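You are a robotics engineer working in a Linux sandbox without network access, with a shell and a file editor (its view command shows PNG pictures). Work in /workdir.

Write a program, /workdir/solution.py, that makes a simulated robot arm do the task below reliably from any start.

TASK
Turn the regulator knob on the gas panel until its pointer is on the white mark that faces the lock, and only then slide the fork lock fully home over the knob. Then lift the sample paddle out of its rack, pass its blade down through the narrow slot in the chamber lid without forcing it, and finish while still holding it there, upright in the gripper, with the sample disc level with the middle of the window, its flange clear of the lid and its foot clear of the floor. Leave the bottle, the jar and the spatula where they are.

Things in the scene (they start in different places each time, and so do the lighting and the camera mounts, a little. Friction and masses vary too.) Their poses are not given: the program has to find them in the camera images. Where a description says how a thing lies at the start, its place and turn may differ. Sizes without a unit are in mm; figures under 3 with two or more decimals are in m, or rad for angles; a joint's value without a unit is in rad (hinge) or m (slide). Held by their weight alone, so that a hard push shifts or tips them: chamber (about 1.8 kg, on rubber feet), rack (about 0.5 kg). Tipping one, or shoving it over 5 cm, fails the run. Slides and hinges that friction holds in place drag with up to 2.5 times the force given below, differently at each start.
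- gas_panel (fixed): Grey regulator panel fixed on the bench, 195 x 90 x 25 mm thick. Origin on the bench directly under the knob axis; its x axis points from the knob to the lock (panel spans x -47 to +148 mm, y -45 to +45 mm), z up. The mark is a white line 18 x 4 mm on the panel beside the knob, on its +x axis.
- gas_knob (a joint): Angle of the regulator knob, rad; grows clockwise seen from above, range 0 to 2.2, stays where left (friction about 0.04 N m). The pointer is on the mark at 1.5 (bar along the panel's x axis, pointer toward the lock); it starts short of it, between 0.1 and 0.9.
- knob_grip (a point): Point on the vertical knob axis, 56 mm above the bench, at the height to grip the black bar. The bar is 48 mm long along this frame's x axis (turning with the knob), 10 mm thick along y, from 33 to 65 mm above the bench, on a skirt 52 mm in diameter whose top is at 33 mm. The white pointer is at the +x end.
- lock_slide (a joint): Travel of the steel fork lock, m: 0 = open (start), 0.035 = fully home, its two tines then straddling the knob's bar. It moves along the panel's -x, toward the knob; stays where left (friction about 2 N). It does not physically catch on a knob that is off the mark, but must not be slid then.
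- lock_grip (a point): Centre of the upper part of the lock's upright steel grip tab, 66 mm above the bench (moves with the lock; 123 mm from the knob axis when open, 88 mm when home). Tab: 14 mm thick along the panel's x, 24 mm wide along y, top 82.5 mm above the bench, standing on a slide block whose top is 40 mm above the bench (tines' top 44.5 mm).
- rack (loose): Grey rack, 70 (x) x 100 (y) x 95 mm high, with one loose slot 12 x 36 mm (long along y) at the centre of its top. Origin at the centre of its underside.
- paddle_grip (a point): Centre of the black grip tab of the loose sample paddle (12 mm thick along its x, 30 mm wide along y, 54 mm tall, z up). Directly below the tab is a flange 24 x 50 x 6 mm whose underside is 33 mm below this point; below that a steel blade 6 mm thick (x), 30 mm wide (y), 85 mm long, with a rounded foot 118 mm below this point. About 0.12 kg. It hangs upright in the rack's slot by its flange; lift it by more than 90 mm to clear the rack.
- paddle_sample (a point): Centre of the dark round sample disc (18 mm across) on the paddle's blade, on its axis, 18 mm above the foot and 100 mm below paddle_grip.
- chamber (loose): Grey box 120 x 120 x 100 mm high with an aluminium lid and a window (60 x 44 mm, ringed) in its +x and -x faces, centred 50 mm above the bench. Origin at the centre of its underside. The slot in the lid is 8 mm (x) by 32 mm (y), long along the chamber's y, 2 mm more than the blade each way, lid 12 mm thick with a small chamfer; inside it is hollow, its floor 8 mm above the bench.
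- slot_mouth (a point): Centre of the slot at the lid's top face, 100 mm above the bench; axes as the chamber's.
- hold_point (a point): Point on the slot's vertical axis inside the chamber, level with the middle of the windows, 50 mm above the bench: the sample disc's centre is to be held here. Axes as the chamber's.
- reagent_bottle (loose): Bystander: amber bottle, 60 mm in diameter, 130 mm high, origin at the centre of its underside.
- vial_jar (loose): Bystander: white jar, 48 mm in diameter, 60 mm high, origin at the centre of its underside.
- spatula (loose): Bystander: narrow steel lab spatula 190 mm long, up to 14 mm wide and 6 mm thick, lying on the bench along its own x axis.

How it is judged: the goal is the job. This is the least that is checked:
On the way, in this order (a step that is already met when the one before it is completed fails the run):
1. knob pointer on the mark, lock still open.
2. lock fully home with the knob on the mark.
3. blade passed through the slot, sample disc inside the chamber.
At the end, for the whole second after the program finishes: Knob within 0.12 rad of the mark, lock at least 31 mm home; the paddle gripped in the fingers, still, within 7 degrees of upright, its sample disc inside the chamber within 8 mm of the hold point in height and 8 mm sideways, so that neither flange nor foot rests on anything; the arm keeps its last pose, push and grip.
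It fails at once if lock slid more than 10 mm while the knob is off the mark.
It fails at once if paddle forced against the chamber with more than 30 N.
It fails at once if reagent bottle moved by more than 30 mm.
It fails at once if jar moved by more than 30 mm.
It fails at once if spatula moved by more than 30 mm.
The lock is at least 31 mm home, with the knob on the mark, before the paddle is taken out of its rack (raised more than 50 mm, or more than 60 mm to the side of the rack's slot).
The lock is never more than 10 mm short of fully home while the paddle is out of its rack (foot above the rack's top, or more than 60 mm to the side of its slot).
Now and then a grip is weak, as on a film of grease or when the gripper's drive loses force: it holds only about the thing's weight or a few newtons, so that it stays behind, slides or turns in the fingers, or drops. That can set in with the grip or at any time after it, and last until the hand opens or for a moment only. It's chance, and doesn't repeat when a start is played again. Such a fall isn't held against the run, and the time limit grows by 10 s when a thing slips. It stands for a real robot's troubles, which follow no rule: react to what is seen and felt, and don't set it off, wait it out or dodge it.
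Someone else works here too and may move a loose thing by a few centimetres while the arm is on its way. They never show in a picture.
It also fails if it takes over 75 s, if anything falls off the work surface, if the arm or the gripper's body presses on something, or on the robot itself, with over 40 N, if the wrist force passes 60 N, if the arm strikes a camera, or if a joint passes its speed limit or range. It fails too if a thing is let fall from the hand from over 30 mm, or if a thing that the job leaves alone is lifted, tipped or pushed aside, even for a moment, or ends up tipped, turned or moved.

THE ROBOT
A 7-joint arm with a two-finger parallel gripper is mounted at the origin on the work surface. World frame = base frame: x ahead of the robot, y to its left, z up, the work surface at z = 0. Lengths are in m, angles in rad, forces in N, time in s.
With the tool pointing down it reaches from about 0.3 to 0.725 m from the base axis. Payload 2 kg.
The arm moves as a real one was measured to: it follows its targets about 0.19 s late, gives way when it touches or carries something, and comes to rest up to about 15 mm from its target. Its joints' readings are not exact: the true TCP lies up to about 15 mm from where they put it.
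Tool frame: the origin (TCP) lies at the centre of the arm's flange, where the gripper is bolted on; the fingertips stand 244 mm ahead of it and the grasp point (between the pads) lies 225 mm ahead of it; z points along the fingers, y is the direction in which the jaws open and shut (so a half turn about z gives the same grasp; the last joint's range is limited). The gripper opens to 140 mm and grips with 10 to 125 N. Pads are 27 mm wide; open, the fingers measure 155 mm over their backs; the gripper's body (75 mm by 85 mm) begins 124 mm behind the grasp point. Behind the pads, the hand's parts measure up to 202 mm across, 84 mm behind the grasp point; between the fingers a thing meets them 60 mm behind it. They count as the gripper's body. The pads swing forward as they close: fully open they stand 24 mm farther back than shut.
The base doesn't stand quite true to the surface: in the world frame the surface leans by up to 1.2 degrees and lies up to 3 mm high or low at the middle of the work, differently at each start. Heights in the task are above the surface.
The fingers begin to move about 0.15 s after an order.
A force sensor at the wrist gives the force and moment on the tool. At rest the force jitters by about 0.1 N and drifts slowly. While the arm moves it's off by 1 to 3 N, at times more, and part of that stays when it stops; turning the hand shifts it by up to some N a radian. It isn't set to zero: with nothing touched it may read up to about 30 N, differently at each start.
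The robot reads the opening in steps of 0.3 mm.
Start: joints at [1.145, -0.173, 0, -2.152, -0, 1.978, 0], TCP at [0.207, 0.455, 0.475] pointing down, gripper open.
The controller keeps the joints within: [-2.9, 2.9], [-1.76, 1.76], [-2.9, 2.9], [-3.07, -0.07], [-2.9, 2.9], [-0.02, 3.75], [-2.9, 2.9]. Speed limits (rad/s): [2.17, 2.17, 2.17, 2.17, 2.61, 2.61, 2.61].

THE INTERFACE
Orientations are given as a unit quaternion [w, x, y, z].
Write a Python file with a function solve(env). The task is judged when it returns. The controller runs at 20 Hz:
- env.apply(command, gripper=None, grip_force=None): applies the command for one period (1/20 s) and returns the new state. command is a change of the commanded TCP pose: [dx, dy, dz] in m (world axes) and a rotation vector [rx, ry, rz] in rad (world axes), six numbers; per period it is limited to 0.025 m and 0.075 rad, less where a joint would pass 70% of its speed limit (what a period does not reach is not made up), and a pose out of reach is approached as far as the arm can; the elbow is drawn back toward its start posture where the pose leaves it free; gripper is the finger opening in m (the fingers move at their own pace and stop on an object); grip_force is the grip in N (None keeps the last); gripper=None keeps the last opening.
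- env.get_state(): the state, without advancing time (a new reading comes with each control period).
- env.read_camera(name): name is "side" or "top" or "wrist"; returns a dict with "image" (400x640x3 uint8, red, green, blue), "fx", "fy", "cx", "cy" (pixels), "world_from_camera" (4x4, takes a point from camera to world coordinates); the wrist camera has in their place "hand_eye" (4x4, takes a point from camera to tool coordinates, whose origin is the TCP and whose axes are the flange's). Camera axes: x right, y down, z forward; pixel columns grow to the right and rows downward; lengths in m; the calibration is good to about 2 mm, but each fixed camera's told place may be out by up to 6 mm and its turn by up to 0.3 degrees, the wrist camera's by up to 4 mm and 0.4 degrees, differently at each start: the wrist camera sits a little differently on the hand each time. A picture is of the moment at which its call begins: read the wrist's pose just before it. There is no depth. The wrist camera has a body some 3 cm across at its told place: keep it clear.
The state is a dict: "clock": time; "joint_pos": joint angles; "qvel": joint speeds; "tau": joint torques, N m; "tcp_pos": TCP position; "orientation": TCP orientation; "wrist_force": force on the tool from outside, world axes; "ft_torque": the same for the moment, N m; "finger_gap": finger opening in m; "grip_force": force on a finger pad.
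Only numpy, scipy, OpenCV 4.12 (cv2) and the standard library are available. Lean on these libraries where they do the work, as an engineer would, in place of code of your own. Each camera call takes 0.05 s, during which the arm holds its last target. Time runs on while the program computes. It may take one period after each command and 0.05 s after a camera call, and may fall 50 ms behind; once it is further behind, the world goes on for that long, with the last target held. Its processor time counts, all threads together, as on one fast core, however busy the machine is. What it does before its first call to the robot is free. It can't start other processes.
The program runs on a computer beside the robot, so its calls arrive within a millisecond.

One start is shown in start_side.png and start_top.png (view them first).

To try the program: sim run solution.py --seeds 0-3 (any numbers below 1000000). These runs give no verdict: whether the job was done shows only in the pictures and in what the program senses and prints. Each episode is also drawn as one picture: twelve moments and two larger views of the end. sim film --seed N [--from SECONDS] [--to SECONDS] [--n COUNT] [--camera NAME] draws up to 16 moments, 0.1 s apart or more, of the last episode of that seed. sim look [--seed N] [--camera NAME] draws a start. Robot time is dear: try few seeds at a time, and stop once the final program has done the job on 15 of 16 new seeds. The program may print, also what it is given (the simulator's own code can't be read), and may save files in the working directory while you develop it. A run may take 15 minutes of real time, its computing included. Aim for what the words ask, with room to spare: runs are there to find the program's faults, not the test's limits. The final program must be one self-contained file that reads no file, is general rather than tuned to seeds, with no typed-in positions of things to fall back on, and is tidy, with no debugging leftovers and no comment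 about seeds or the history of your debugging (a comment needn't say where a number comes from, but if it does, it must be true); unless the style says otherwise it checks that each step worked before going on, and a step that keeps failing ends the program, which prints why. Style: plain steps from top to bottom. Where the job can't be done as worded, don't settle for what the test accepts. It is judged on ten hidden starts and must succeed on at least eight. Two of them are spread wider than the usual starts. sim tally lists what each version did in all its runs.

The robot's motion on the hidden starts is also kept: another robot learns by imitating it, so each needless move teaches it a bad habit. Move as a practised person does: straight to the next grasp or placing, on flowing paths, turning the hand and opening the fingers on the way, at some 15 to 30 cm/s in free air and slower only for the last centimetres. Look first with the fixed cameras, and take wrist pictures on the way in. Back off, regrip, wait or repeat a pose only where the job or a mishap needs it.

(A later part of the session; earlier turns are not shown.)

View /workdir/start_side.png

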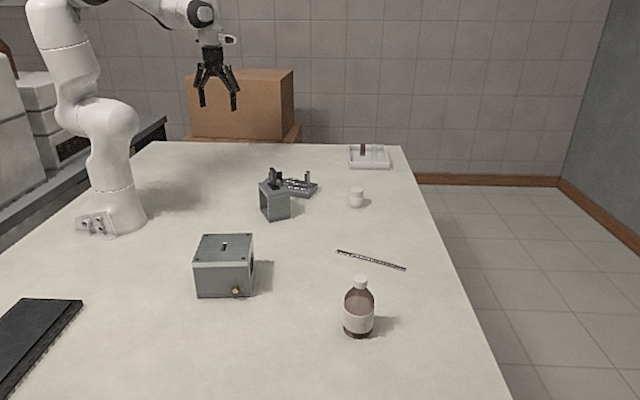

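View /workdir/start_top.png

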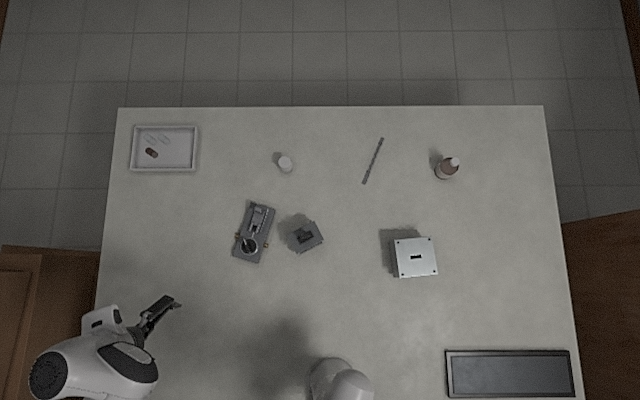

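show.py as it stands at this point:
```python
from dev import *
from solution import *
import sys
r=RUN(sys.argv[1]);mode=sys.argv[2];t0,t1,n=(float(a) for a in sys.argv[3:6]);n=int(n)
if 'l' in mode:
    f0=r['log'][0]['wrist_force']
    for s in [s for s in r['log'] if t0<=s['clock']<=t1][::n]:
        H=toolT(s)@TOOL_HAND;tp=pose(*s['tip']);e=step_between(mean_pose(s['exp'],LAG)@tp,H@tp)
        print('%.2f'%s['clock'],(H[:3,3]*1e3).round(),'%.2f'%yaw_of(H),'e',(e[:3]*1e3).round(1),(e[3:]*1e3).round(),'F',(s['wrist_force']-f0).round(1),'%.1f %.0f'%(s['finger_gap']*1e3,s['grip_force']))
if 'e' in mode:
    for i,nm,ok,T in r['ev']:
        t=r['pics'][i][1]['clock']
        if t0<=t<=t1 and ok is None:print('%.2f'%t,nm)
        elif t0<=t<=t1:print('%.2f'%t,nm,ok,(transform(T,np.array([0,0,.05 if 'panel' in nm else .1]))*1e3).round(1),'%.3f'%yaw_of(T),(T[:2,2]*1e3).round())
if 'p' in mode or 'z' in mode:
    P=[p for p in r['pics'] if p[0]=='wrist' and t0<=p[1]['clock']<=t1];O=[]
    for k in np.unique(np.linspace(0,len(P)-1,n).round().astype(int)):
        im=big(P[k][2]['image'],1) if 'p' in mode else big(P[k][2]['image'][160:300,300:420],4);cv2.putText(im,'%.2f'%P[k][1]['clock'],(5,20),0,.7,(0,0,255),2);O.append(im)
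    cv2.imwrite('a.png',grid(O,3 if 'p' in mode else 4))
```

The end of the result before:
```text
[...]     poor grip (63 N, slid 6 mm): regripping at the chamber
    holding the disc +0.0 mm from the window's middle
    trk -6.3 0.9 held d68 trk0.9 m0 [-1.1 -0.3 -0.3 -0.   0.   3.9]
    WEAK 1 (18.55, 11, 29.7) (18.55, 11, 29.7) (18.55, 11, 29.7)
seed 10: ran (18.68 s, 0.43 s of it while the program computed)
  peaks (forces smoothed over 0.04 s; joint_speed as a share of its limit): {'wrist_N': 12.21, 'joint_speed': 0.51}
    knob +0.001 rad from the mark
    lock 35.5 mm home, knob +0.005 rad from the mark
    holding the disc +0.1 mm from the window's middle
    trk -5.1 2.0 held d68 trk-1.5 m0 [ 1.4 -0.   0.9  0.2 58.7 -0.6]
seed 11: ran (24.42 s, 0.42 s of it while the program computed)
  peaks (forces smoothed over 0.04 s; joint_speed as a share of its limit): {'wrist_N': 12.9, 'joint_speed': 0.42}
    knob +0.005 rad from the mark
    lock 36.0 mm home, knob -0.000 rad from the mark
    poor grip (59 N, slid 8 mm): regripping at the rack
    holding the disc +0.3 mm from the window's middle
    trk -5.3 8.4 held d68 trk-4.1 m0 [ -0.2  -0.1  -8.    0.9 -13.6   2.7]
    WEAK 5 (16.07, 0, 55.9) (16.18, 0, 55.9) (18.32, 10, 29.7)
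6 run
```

```bash
cd /workdir; python3 show.py 3 le 10.5 30 3 | cut -c1-130; for s in 9 10 11; do echo == $s; python3 show.py $s e 10 30 3 | grep held; done; sed -i 's/\[160:300,300:420\],4)/[170:260,300:420],4)/' show.py; python3 show.py 3 z 11 26 20; cp a.png b.png;  for s in 10 11; do python3 show.py $s z 13 25 12; cp a.png z$s.png; done;python3 -c "
import cv2,numpy as np
cv2.imwrite('a.png',np.vstack([cv2.imread(f'z{s}.png') for s in (10,11)]))"
```

View /workdir/b.png

View /workdir/a.png

```text
10.51 [513. -10. 200.] 0.14 e [ 1.1 -1.5 -1.4] [-3.  1.  5.] F [-1.4  0.2  0.3] 55.9 0
10.71 [510. -45. 203.] 0.11 e [ 0.8 -4.7  1. ] [ 0. -2.  2.] F [ 1.2 -2.2 -0.1] 55.9 0
10.91 [506. -51. 193.] 0.10 e [-2.1 -0.5  0.6] [-1.  2.  4.] F [-0.5 -1.2  0.1] 55.9 0
11.11 [507. -48. 175.] 0.10 e [-0.6  2.5 -1. ] [-3.  2.  6.] F [-0.  -0.5 -0.8] 55.9 0
11.26 [507. -49. 163.] 0.10 e [-0.6  1.8 -1.3] [-3.  3.  3.] F [-0.  -0.6 -1. ] 55.9 0
11.46 [507. -50. 148.] 0.10 e [-0.2  0.8 -0.8] [-3.  3.  1.] F [-0.9 -1.1 -0.5] 55.9 0
11.66 [506. -50. 133.] 0.10 e [-0.6  0.7 -1.5] [-3.  4.  1.] F [ 0.4 -1.2 -0.6] 55.9 0
11.86 [506. -50. 126.] 0.10 e [-0.6  0.3 -1.6] [-4.  6.  0.] F [ 0.3 -0.9 -1.3] 55.9 0
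12.01 [506. -50. 126.] 0.10 e [-0.5  0.1 -0.7] [-3.  6. -0.] F [ 0.1 -0.9 -0.7] 55.9 0
12.16 [506. -49. 127.] 0.10 e [-0.2  0.2 -0.2] [-3.  4.  0.] F [ 0.8 -1.2 -0.3] 28.4 59
12.36 [506. -49. 126.] 0.10 e [-1.  -0.1 -0.6] [-4.  5.  0.] F [ 0.4 -0.5  0.3] 28.4 59
12.51 [507. -49. 128.] 0.10 e [-0.1 -0.2 -3.3] [-4.  4.  1.] F [-0.3 -0.5 -2.5] 28.4 59
12.71 [509. -49. 143.] 0.10 e [-0.3  0.2  9.8] [-1.  9.  1.] F [-0.6  0.4 -0.6] 28.4 59
12.91 [511. -50. 135.] 0.10 e [ 3.4 -1.2  4.9] [-3. -5. -1.] F [ 1.8 -0.3 -1.6] 28.4 59
13.06 [510. -49. 126.] 0.10 e [ 2.4 -0.2 -1. ] [-5. -4.  1.] F [ 0.4 -2.3  3.8] 28.4 59
13.21 [510. -49. 126.] 0.10 e [ 1.8 -0.  -0.8] [-5. -4.  0.] F [-0.2 -0.2 -0.1] 38.6 0
13.41 [509. -50. 125.] 0.10 e [ 0.6 -0.2 -2.5] [-5. -1. -1.] F [ 0.1 -1.  -0.9] 55.9 0
13.56 [509. -49. 125.] 0.10 e [-0.1 -0.  -2.7] [-5. -1. -0.] F [-0.1 -0.7 -1.2] 55.9 0
13.71 [510. -49. 125.] 0.10 e [-0.3  0.2 -2.5] [-6. -1.  1.] F [ 0.4 -1.4 -0.5] 28.4 59
13.91 [510. -48. 125.] 0.10 e [-0.3 -0.4 -2.9] [-6. -1.  2.] F [ 0.1 -0.3  0.2] 28.4 59
14.06 [509. -48. 126.] 0.10 e [-1.7 -0.2 -6. ] [-5.  3.  2.] F [-1.5 -0.5 -2. ] 28.4 59
14.26 [510. -48. 142.] 0.10 e [-2.   0.3 -8.2] [-3. 10.  2.] F [-0.6 -0.6 -3.7] 28.4 59
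14.46 [511. -48. 176.] 0.10 e [-0.8  1.  -3.7] [ 0. 10.  1.] F [-0.3  0.5 -1.4] 28.4 59
14.66 [511. -48. 211.] 0.10 e [-0.8  0.9 -1. ] [ 3.  7. -0.] F [-0.6 -1.9 -1.4] 28.4 59
14.81 [512. -48. 236.] 0.10 e [ 1.   1.9 -0.1] [4. 2. 1.] F [ 0.7 -0.7 -0.8] 28.4 59
15.01 [514. -59. 259.] 0.08 e [1.2 5.8 3.4] [ 2. -4.  2.] F [-0.9  0.2 -1.1] 28.4 59
15.21 [ 519. -101.  263.] 0.03 e [-0.3  2.1  1.7] [-0. -8. -0.] F [-1.9  0.1 -1.1] 28.4 59
15.41 [ 525. -153.  260.] -0.04 e [-3.4 -3.2 -0.2] [-5. -2. -3.] F [ 1.  -0.3 -2. ] 28.4 59
15.56 [ 531. -187.  261.] -0.08 e [-3.5 -1.5  0.2] [-6. -1. -2.] F [ 0.9 -1.  -1.8] 28.4 59
15.76 [ 539. -232.  261.] -0.14 e [-3.6  0.5 -0. ] [-2. -1. -3.] F [ 0.2 -0.7 -2.5] 28.4 59
15.96 [ 545. -279.  262.] -0.21 e [-4.3  0.1  0.8] [-3. -1. -3.] F [ 0.8 -1.8 -1.8] 28.4 59
16.16 [ 550. -324.  261.] -0.28 e [-3.3 -0.6  0.6] [-3. -0. -6.] F [ 0.2 -1.7 -1.9] 28.4 59
16.31 [ 551. -346.  254.] -0.31 e [-1.5 -4.2 -1.5] [-4. -1. -5.] F [ 0.9 -3.3 -0.3] 28.4 59
16.51 [ 549. -350.  245.] -0.31 e [-3.6 -0.6 -2.7] [-1. 10.  2.] F [-1.2 -1.6 -1.6] 28.4 59
16.71 [ 555. -348.  238.] -0.31 e [3.2 1.6 0.9] [-2.  4. 10.] F [ 0.4 -1.5 -0.4] 28.4 59
16.91 [ 555. -351.  227.] -0.31 e [ 1.8 -0.3 -0.8] [-2.  4.  6.] F [-0.4 -0.  -1.8] 28.4 59
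17.06 [ 558. -354.  222.] -0.31 e [ 2.9 -2.7 -2.1] [-3.  5.  4.] F [ 0.3 -0.6 -1.2] 28.4 59
17.26 [ 560. -353.  220.] -0.31 e [ 4.5 -2.1 -1.3] [-3.  6.  4.] F [ 0.8 -1.3 -2.4] 28.4 59
17.46 [ 557. -352.  221.] -0.32 e [ 2.9 -1.4  0.7] [-2.  3. -2.] F [-0.2 -1.4 -2. ] 28.4 59
17.66 [ 553. -349.  220.] -0.32 e [-0.9  1.   1.7] [-1.  4. -5.] F [ 0.1 -1.7 -1.3] 28.4 59
17.81 [ 553. -348.  215.] -0.32 e [0.1 1.7 1.4] [-0.  3. -6.] F [-0.1 -0.3 -0.8] 28.4 59
18.01 [ 554. -349.  214.] -0.32 e [-2.6  0.3 -0.1] [ 5. 20. -6.] F [-0.7 -1.2  0.8] 28.4 59
18.21 [ 554. -348.  217.] -0.32 e [-0.4  1.6 -0.3] [ 2.  7. -4.] F [ 1.2 -1.8 -1.2] 28.4 59
18.41 [ 556. -348.  226.] -0.32 e [ 1.8  1.2 -1. ] [ 0. -1. -3.] F [-0.4 -0.9 -1.2] 28.4 59
18.56 [ 555. -348.  233.] -0.32 e [1.2 1.  1.1] [ 1. -3. -4.] F [ 0.5 -0.7 -1.3] 28.4 59
18.76 [ 555. -349.  235.] -0.32 e [ 1.7 -0.2  1.6] [ 2.  0. -4.] F [ 0.1 -0.9 -1.5] 28.4 59
18.96 [ 558. -353.  227.] -0.32 e [ 8.4 -4.7 -1.6] [-0. -2.  1.] F [ 1.  -0.5 -1.2] 28.4 59
19.16 [ 554. -352.  224.] -0.32 e [ 8.3 -4.6 -1.1] [ 3. -2.  2.] F [ 0.8 -1.3 -2.4] 28.4 59
19.31 [ 545. -347.  224.] -0.32 e [ 1.8 -1.2 -0.4] [ 5. -1.  1.] F [ 0.5 -1.4 -2. ] 28.4 59
19.51 [ 535. -344.  224.] -0.32 e [-5.2  0.5 -0.1] [ 2. -2. -1.] F [ 0.2 -2.2 -2. ] 28.4 59
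19.71 [ 531. -338.  223.] -0.32 e [-9.   5.2 -1.8] [4. 7. 1.] F [-0.3 -0.5 -1.6] 28.4 59
19.91 [ 531. -338.  225.] -0.32 e [-7.9  4.  -0.5] [2. 8. 0.] F [-0.  -0.8 -0.9] 28.4 59
20.06 [ 531. -338.  225.] -0.32 e [-7.7  3.4 -0.5] [1. 7. 0.] F [ 0.  -0.4 -1.2] 28.4 59
20.26 [ 533. -339.  227.] -0.32 e [-5.9  2.2  1.6] [-1.  4.  1.] F [-0.2 -1.4 -1.2] 28.4 59
20.46 [ 534. -339.  228.] -0.32 e [-4.6  1.8  2.4] [-2.  3.  2.] F [-0.1 -0.9 -1.5] 28.4 59
20.66 [ 536. -340.  227.] -0.32 e [-3.1  1.   1.2] [-2.  5.  2.] F [-0.2 -1.4 -1.4] 28.4 59
20.81 [ 537. -341.  226.] -0.32 e [-1.5  0.4  0.6] [-1.  5.  2.] F [-0.1 -1.1 -1.4] 28.4 59
21.01 [ 539. -341.  225.] -0.32 e [-0.   0.2  0.1] [-0.  5.  2.] F [ 0.  -0.8 -1.5] 28.4 59
21.21 [ 540. -342.  225.] -0.33 e [1.  0.2 0.2] [ 3.  2. -3.] F [ 0.4 -0.9 -1.1] 28.4 59
21.41 [ 541. -343.  219.] -0.33 e [ 1.9 -0.9 -1.4] [ 3.  2. -3.] F [ 0.  -0.7 -0.9] 28.4 59
21.56 [ 541. -343.  213.] -0.32 e [ 2.2 -1.6 -2.1] [ 3.  3. -2.] F [-0.5 -0.7 -1. ] 28.4 59
21.76 [ 542. -343.  208.] -0.32 e [ 3.9 -1.4 -0.1] [ 4.  2. -1.] F [ 0.4 -0.7 -0.8] 28.4 59
21.96 [ 542. -344.  202.] -0.32 e [ 3.7 -2.1  0.6] [3. 0. 0.] F [-0.5 -0.7 -1.2] 28.4 59
22.16 [ 541. -344.  197.] -0.32 e [ 3.3 -2.7  1.8] [ 0. -2. -1.] F [-0.2 -1.4 -0.4] 28.4 59
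22.31 [ 541. -343.  196.] -0.33 e [ 5.2 -2.7  7.1] [ -2. -11.  -2.] F [-1.3 -0.2  4.2] 28.4 59
22.56 [ 541. -344.  193.] -0.33 e [ 3.7 -1.8 -0.8] [-14. -33.  -5.] F [-2.4  0.2 10.7] 28.4 60
22.71 [ 542. -344.  194.] -0.31 e [ 4.6 -3.3  1.9] [-25. -30.   1.] F [ 0.5 -1.   3.9] 28.4 59
22.91 [ 541. -341.  190.] -0.31 e [-0.5  3.4 -2.6] [-16. -12.   2.] F [ 0.  -0.5 -0.1] 55.9 0
23.21 [ 539. -343.  190.] -0.31 e [-2.5  0.6 -2.8] [-18. -10.  -0.] F [ 0.1 -0.9  0.1] 55.9 0
23.51 [ 539. -343.  189.] -0.31 e [-2.5  1.1 -3.2] [-17.  -8.   0.] F [ 0.2 -1.1 -0.4] 55.9 0
10.51 rack True [508.2 -51.1  98.7] 0.097 [-25.  -2.]
10.76 rack True [507.  -51.5  98.7] 0.098 [-25.   2.]
11.01 rack True [507.1 -51.1  98.5] 0.098 [-23.   2.]
11.26 rack True [506.7 -50.5  98.5] 0.098 [-23.   2.]
11.51 rack True [506.3 -50.   98.6] 0.098 [-25.   2.]
11.76 rack True [507.  -49.5  98.9] 0.099 [-12.   3.]
12.26 rack True [507.  -49.7  99.4] 0.100 [-16.   2.]
12.26 held d86 trk-1.4 m0 [-0.  -0.2  0.5 -0.   0.   1. ]
12.51 rack True [507.6 -49.7  99.8] 0.101 [-12.   2.]
12.51 held d77 trk7.9 m0 [ 0.  -0.1  8.4 -0.   0.   0.7]
12.76 rack True [509.1 -49.9 100. ] 0.101 [-12.   1.]
12.76 held d66 trk-0.2 m0 [ 0.3 -0.2  0.5 -0.   0.   0.6]
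13.26 rack True [509.6 -49.   99.5] 0.102 [-20.   5.]
13.81 rack True [510.2 -49.   99.8] 0.102 [-14.   3.]
13.81 held d81 trk4.6 m0 [ 0.7 -0.1  7.5 -0.   0.  -0.2]
14.06 rack True [510.5 -49.1 100.1] 0.102 [-12.   3.]
14.06 held d80 trk4.5 m0 [ 0.7 -0.1  7.4 -0.  -0.  -0.5]
14.31 rack True [511.2 -49.8 100.3] 0.102 [-11.   2.]
14.31 held d61 trk3.6 m0 [ 0.9 -0.2  2.9 -0.  -0.  -0.1]
14.56 rack False [511.2 -49.8 100.3] 0.102 [-11.   2.]
14.56 held d17 trk1.9 m0 [ 1.  -0.2  2.9 -0.  -0.   0.6]
14.81 chamber False [ 564.2 -362.8  100. ] -0.310 [0. 0.]
14.81 held d-21 trk0.4 m0 [ 2.1 -0.2  2.9 -0.  43.   0.7]
15.06 chamber True [ 570.  -369.5  108.2] -0.323 [-4.  2.]
15.06 held d-39 trk0.1 m0 [ -0.1  -0.2   2.9  -0.1 -38.1   0.3]
15.31 chamber True [ 569.6 -370.   107.7] -0.322 [-5.  0.]
15.31 held d-38 trk-0.0 m0 [  0.1  -0.2   2.9  -0.1 -30.   -0. ]
15.56 chamber True [ 568.7 -370.7  107.4] -0.319 [-5.  3.]
15.56 held d-39 trk-0.5 m0 [ -0.2  -0.2   2.9  -0.2 -38.7   0.9]
15.81 chamber True [ 555.5 -351.   103.7] -0.315 [-3.  2.]
15.81 held d-43 trk-0.9 m0 [ -0.1  -0.2   2.9  -0.3 -39.6   1.5]
16.06 chamber True [ 554.4 -351.6  103.2] -0.314 [-3.  1.]
16.06 held d-44 trk-1.3 m0 [ -0.2  -0.3   2.9  -0.4 -41.4   2.3]
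16.31 chamber True [ 553.9 -351.7  102.5] -0.313 [-1.  0.]
16.31 held d-37 trk-1.6 m0 [ -0.2  -0.2   2.9  -0.5 -42.9   2.9]
16.56 chamber True [ 553.9 -351.6  101.9] -0.313 [-2.  1.]
16.56 held d-27 trk-1.6 m0 [ 2.1 -0.2  3.  -0.7 41.3  3.4]
16.81 chamber True [ 553.9 -351.3  101.5] -0.313 [-2.  2.]
16.81 held d-17 trk-1.4 m0 [ 3.  -0.1  3.  -0.7 78.8  3.9]
17.06 chamber True [ 554.  -350.8  101. ] -0.312 [-2.  2.]
17.06 held d-7 trk-2.0 m0 [  4.7  -0.2   3.   -0.7 137.8   4.4]
17.31 chamber True [ 554.  -350.4  100.8] -0.311 [-2.  3.]
17.31 held d-7 trk-3.9 m0 [ 6.700e+00 -2.000e-01  3.300e+00 -1.000e+00  2.299e+02  4.300e+00]
17.56 chamber True [ 554.2 -350.1  100.8] -0.311 [-3.  3.]
17.56 held d-3 trk-4.0 m0 [ 7.900e+00 -1.000e-01 -1.100e+00 -9.000e-01  2.374e+02  4.700e+00]
17.81 chamber True [ 554.2 -349.7  100.8] -0.311 [-3.  3.]
17.81 held d-1 trk-3.7 m0 [ 6.700e+00 -1.000e-01  3.300e+00 -8.000e-01  2.284e+02  5.200e+00]
18.06 chamber True [ 554.3 -349.3  100.9] -0.311 [-4.  4.]
18.06 held d4 trk-4.8 m0 [  9.7  -0.   -1.9  -0.9 308.9   5.4]
18.31 chamber True [ 554.3 -349.5  101. ] -0.310 [-4.  3.]
18.31 held d-3 trk-6.0 m0 [ 11.   -0.   -3.   -0.9 359.7   5.8]
18.56 chamber True [ 554.2 -349.8  101. ] -0.311 [-3.  3.]
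18.56 held d-15 trk-6.9 m0 [ 11.7  -0.   -4.   -0.9 391.5   6. ]
18.81 chamber True [ 554.1 -349.7  101. ] -0.311 [-3.  3.]
18.81 held d-16 trk-9.4 m0 [ 14.   -0.   -6.5  -1.  481.8   6.4]
19.06 chamber True [ 554.1 -348.6  101.5] -0.311 [-8.  4.]
19.06 held d-5 trk-13.8 m0 [ 16.8  -0.  -10.9  -1.4 615.3   6.6]
19.31 chamber True [ 553.7 -347.4  101.9] -0.311 [-11.   4.]
19.31 held d-3 trk-13.9 m0 [ 16.6  -0.  -11.   -1.2 615.3   7. ]
19.56 chamber True [ 553.3 -346.7  102.4] -0.311 [-14.   6.]
19.56 held d-3 trk-13.9 m0 [ 16.4  -0.  -10.9  -1.1 615.3   7.6]
19.81 chamber True [ 553.2 -346.5  102.5] -0.311 [-13.   6.]
19.81 held d-3 trk-13.7 m0 [ 16.4  -0.  -10.8  -0.9 615.3   8.1]
20.06 chamber True [ 553.2 -346.4  102.6] -0.311 [-13.   6.]
20.06 held d-4 trk-13.6 m0 [ 16.3  -0.  -10.6  -0.8 615.3   8.4]
20.31 chamber True [ 553.2 -346.5  102.6] -0.311 [-13.   5.]
20.31 held d-7 trk-13.4 m0 [ 16.3  -0.  -10.4  -0.7 615.3   8.6]
20.56 chamber True [ 553.2 -346.5  102.6] -0.311 [-13.   6.]
20.56 held d-7 trk-13.2 m0 [ 1.630e+01 -0.000e+00 -1.030e+01 -6.000e-01  6.153e+02  8.900e+00]
20.81 chamber True [ 553.2 -346.5  102.7] -0.311 [-13.   6.]
20.81 held d-6 trk-13.1 m0 [ 1.630e+01  0.000e+00 -1.010e+01 -6.000e-01  6.153e+02  9.200e+00]
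21.06 chamber True [ 553.2 -346.5  102.6] -0.311 [-13.   5.]
21.06 held d-5 trk-12.9 m0 [ 1.620e+01  0.000e+00 -1.000e+01 -5.000e-01  6.153e+02  9.400e+00]
21.31 chamber True [ 553.2 -346.4  102.5] -0.311 [-13.   6.]
21.31 held d-3 trk-12.9 m0 [ 1.620e+01  0.000e+00 -9.900e+00 -4.000e-01  6.153e+02  9.700e+00]
21.56 chamber True [ 553.2 -346.3  102.4] -0.311 [-13.   6.]
21.56 held d7 trk-12.9 m0 [ 1.620e+01  0.000e+00 -9.900e+00 -3.000e-01  6.153e+02  1.010e+01]
21.81 chamber True [ 553.1 -346.2  102.3] -0.311 [-13.   7.]
21.81 held d12 trk-12.9 m0 [ 1.620e+01  0.000e+00 -9.900e+00 -1.000e-01  6.153e+02  1.050e+01]
22.06 chamber True [ 553.  -346.   102.3] -0.311 [-14.   7.]
22.06 held d21 trk-12.8 m0 [ 16.2   0.   -9.9  -0.  615.3  10.9]
22.31 chamber True [ 552.8 -345.7  102. ] -0.311 [-13.   7.]
22.31 held d23 trk-12.6 m0 [ 16.3  -0.   -9.7  -0.  615.3  10.9]
22.46 chamber True [ 552.6 -345.6  101.8] -0.310 [-13.   7.]
22.46 held d24 trk-12.4 m0 [ 16.5  -0.   -9.5   0.  615.3  11.1]
22.81 chamber True [ 553.  -345.6  102. ] -0.310 [-13.   6.]
22.91 chamber True [ 553.1 -345.6  102.2] -0.310 [-15.   7.]
23.01 chamber True [ 553.1 -345.7  102.5] -0.310 [-15.   7.]
23.11 chamber True [ 553.  -345.6  102.5] -0.310 [-15.   7.]
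23.21 chamber True [ 552.9 -345.6  102.6] -0.310 [-16.   8.]
23.31 chamber True [ 552.9 -345.6  102.7] -0.311 [-16.   8.]
23.41 chamber True [ 552.8 -345.6  102.3] -0.311 [-13.   7.]
23.51 chamber True [ 552.9 -345.6  102.3] -0.311 [-14.   7.]
== 9
14.30 held d85 trk-1.8 m0 [ 0.2 -0.5  0.   0.  -0.   0.2]
14.55 held d84 trk-2.8 m0 [ 0.2 -0.6  0.  -0.  -0.   0.2]
14.80 held d61 trk-0.9 m0 [ 0.8 -0.5  0.  -0.  -0.   0.2]
15.05 held d17 trk-1.0 m0 [ 0.9 -0.5  0.   0.  -0.   0.1]
15.30 held d-30 trk-1.3 m0 [ 0.9 -0.5  0.  -0.1 -1.9  0.4]
15.55 held d-54 trk-1.8 m0 [ 0.9 -0.5  0.  -0.3 -2.6  0.9]
15.80 held d-52 trk-2.4 m0 [ 0.8 -0.4  0.  -0.3 -3.3  0.4]
16.05 held d-51 trk-2.4 m0 [ 0.9 -0.5  0.  -0.4 -2.4 -1. ]
16.30 held d-48 trk-2.4 m0 [ 1.  -0.5  0.  -0.6 -1.9 -0.9]
16.55 held d-44 trk-2.4 m0 [ 1.  -0.5  0.  -0.7 -2.4 -0.2]
16.80 held d-39 trk-2.6 m0 [ 0.9 -0.4  0.  -0.8 -2.7  0.4]
17.05 held d-30 trk-2.9 m0 [ 3.1 -0.5  0.1 -0.9 80.   0.6]
17.30 held d-14 trk-2.5 m0 [ 0.9 -0.5  0.  -1.  -3.4  0.9]
17.55 held d-3 trk-2.4 m0 [ 0.9 -0.5  0.  -1.  -3.2  1.3]
17.80 held d-3 trk-2.6 m0 [ 0.9 -0.4  0.  -1.1 -3.   1.5]
18.05 held d-3 trk-2.7 m0 [ 2.9 -0.3  0.1 -1.1 75.5  1.8]
18.30 held d-3 trk-2.2 m0 [ 3.  -0.3  0.1 -1.1 78.7  2. ]
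18.55 held d6 trk-2.5 m0 [ 2.4  0.2  0.1 -1.  69.   2.3]
18.80 held d20 trk-5.2 m0 [ 2.9  0.2 -5.1 -1.  71.9  2.4]
19.05 held d29 trk-5.8 m0 [ 2.8  0.2 -5.8 -0.9 71.9  3.2]
19.30 held d42 trk-6.1 m0 [ 2.8  0.3 -6.  -0.9 71.9  3.2]
19.55 held d58 trk-6.3 m0 [ 2.9  0.4 -6.2 -0.9 71.9  3.4]
19.80 held d68 trk-6.1 m0 [ 2.9  0.4 -6.1 -0.9 71.9  3.5]
20.05 held d69 trk-6.1 m0 [ 2.9  0.4 -6.  -0.9 71.9  3.7]
20.30 held d79 trk-6.2 m0 [ 3.   0.4 -6.2 -0.9 71.9  4.5]
21.75 held d85 trk0.6 m0 [-1.4 -0.4 -0.3 -0.   0.   1.3]
22.00 held d85 trk0.3 m0 [-1.4 -0.4 -0.3 -0.   0.   2.1]
22.25 held d78 trk0.8 m0 [-1.2 -0.3 -0.3 -0.   0.   2.8]
22.45 held d68 trk0.9 m0 [-1.1 -0.3 -0.3 -0.   0.   3.9]
== 10
12.23 held d90 trk-5.1 m0 [ 0.2 -0.1 -4.3 -0.   0.   0.4]
12.48 held d89 trk-4.2 m0 [-0.  -0.1 -3.3 -0.   0.   0.7]
12.73 held d60 trk2.0 m0 [ 1.2 -0.   0.8  0.  -0.   0.1]
12.98 held d17 trk0.7 m0 [ 1.2  0.   0.8  0.  -0.  -0. ]
13.23 held d-27 trk0.4 m0 [ 1.1  0.   0.8  0.   3.2 -1. ]
13.48 held d-53 trk-0.1 m0 [ 1.   0.   0.8  0.   2.  -2.4]
13.73 held d-50 trk-1.2 m0 [-0.  -0.   0.8  0.  -8.9 -4.6]
13.98 held d-41 trk-2.0 m0 [ -0.5   0.    0.8   0.  -13.7  -3.1]
14.23 held d-37 trk-1.5 m0 [ -0.5   0.    0.8   0.  -14.8  -1.2]
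14.48 held d-37 trk-1.5 m0 [ -0.3   0.1   0.8   0.1 -14.   -1.5]
14.73 held d-27 trk-1.4 m0 [ -0.3   0.1   0.8   0.1 -13.9  -1.1]
14.98 held d-18 trk-1.4 m0 [ -0.3   0.1   0.8   0.1 -13.1  -1.1]
15.23 held d-6 trk-1.8 m0 [ 1.6  0.   0.9  0.2 55.7 -1.3]
15.48 held d-5 trk-1.7 m0 [ 1.9  0.   0.9  0.2 66.5 -1. ]
15.73 held d4 trk-1.5 m0 [ 1.6  0.   0.9  0.2 58.5 -0.7]
15.98 held d13 trk-1.6 m0 [ 1.5  0.   0.9  0.2 58.7 -0.4]
16.23 held d21 trk-1.7 m0 [ 1.4 -0.   0.9  0.2 58.7 -0.1]
16.48 held d30 trk-1.6 m0 [ 1.4  0.   0.9  0.2 58.7 -0.1]
16.73 held d45 trk-1.7 m0 [ 1.4  0.   0.9  0.2 58.7 -0.3]
16.98 held d60 trk-1.6 m0 [ 1.5 -0.   0.9  0.2 58.7 -0.5]
17.18 held d68 trk-1.5 m0 [ 1.4 -0.   0.9  0.2 58.7 -0.6]
== 11
13.43 held d81 trk5.3 m0 [-0.3 -0.5  5.  -0.  -0.   0.7]
13.68 held d87 trk3.6 m0 [ 1.1 -0.7 -0.3 -0.   0.   1.1]
13.93 held d54 trk8.4 m0 [ 0.2 -0.7  8.1  0.   0.   0.6]
14.18 held d16 trk6.3 m0 [ 0.4 -0.8  6.   0.   0.   0.5]
14.43 held d54 trk7.2 m0 [ 0.4 -0.8  6.9  0.   0.   0.3]
14.68 held d77 trk3.0 m0 [ 1.2 -0.7 -0.3  0.   0.   1.1]
14.93 held d89 trk2.2 m0 [ 1.1 -0.7 -0.3  0.   0.   1.3]
15.18 held d89 trk1.9 m0 [ 1.1 -0.7 -0.3  0.   0.   1.5]
15.43 held d88 trk1.7 m0 [ 1.1 -0.7 -0.3  0.   0.   1.8]
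16.43 held d85 trk-0.3 m0 [-0.2 -0.6 -3.9  0.  -0.   1.4]
16.68 held d85 trk0.1 m0 [-0.2 -0.6 -3.9  0.  -0.   2.4]
16.93 held d65 trk1.2 m0 [ 0.2 -0.5 -3.9  0.  -0.   4. ]
17.18 held d21 trk1.2 m0 [ 0.7 -0.5 -3.9  0.  -0.   2.7]
17.43 held d-20 trk1.6 m0 [ 0.4 -0.6 -3.9 -0.1 -9.8  2.7]
17.68 held d-43 trk1.5 m0 [  0.   -0.7  -3.9  -0.3 -14.1   4.8]
17.93 held d-44 trk1.5 m0 [  0.1  -0.6  -3.9  -0.4 -13.4   6.3]
18.18 held d-44 trk1.6 m0 [  0.1  -0.6  -3.9  -0.5 -13.4   7.2]
18.43 held d-43 trk-3.3 m0 [ -1.2  -0.1  -3.9  -0.2 -13.2   6.3]
18.68 held d-45 trk-3.9 m0 [ -1.2  -0.1  -3.9  -0.  -13.9   6. ]
18.93 held d-40 trk-4.4 m0 [ -0.4   0.1  -8.2   0.1 -14.9   5.9]
19.18 held d-38 trk-4.7 m0 [ -0.2   0.1  -8.6   0.2 -14.3   5.4]
19.43 held d-38 trk-5.0 m0 [ -0.1   0.1  -8.8   0.3 -13.7   4.9]
19.68 held d-35 trk-4.9 m0 [ -0.2   0.1  -8.8   0.4 -14.7   4.8]
19.93 held d-21 trk-5.2 m0 [ 2.1  0.1 -9.   0.3 60.9  4.4]
20.18 held d-9 trk-4.7 m0 [ -0.3   0.   -8.5   0.5 -15.4   3.8]
20.43 held d-4 trk-4.6 m0 [ -0.2   0.1  -8.5   0.6 -14.    3.7]
20.68 held d-5 trk-4.6 m0 [ -0.2   0.1  -8.4   0.7 -14.    3.6]
20.93 held d-5 trk-4.6 m0 [ -0.1   0.   -8.5   0.8 -14.    3.4]
21.18 held d-3 trk-5.3 m0 [ 1.9 -0.  -9.1  0.7 51.6  3.5]
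21.43 held d4 trk-4.6 m0 [ -0.2   0.   -8.5   0.9 -13.6   3.4]
21.68 held d14 trk-4.6 m0 [ -0.2  -0.   -8.4   0.9 -13.6   3.3]
21.93 held d21 trk-4.5 m0 [ -0.2  -0.   -8.4   0.9 -13.6   3.2]
22.18 held d29 trk-4.5 m0 [ -0.1  -0.   -8.4   0.9 -13.6   3. ]
22.43 held d44 trk-4.4 m0 [ -0.1  -0.   -8.3   0.9 -13.6   3. ]
22.68 held d58 trk-4.4 m0 [ -0.1  -0.   -8.2   0.9 -13.6   2.9]
22.93 held d68 trk-4.1 m0 [ -0.2  -0.1  -8.    0.9 -13.6   2.7]
```

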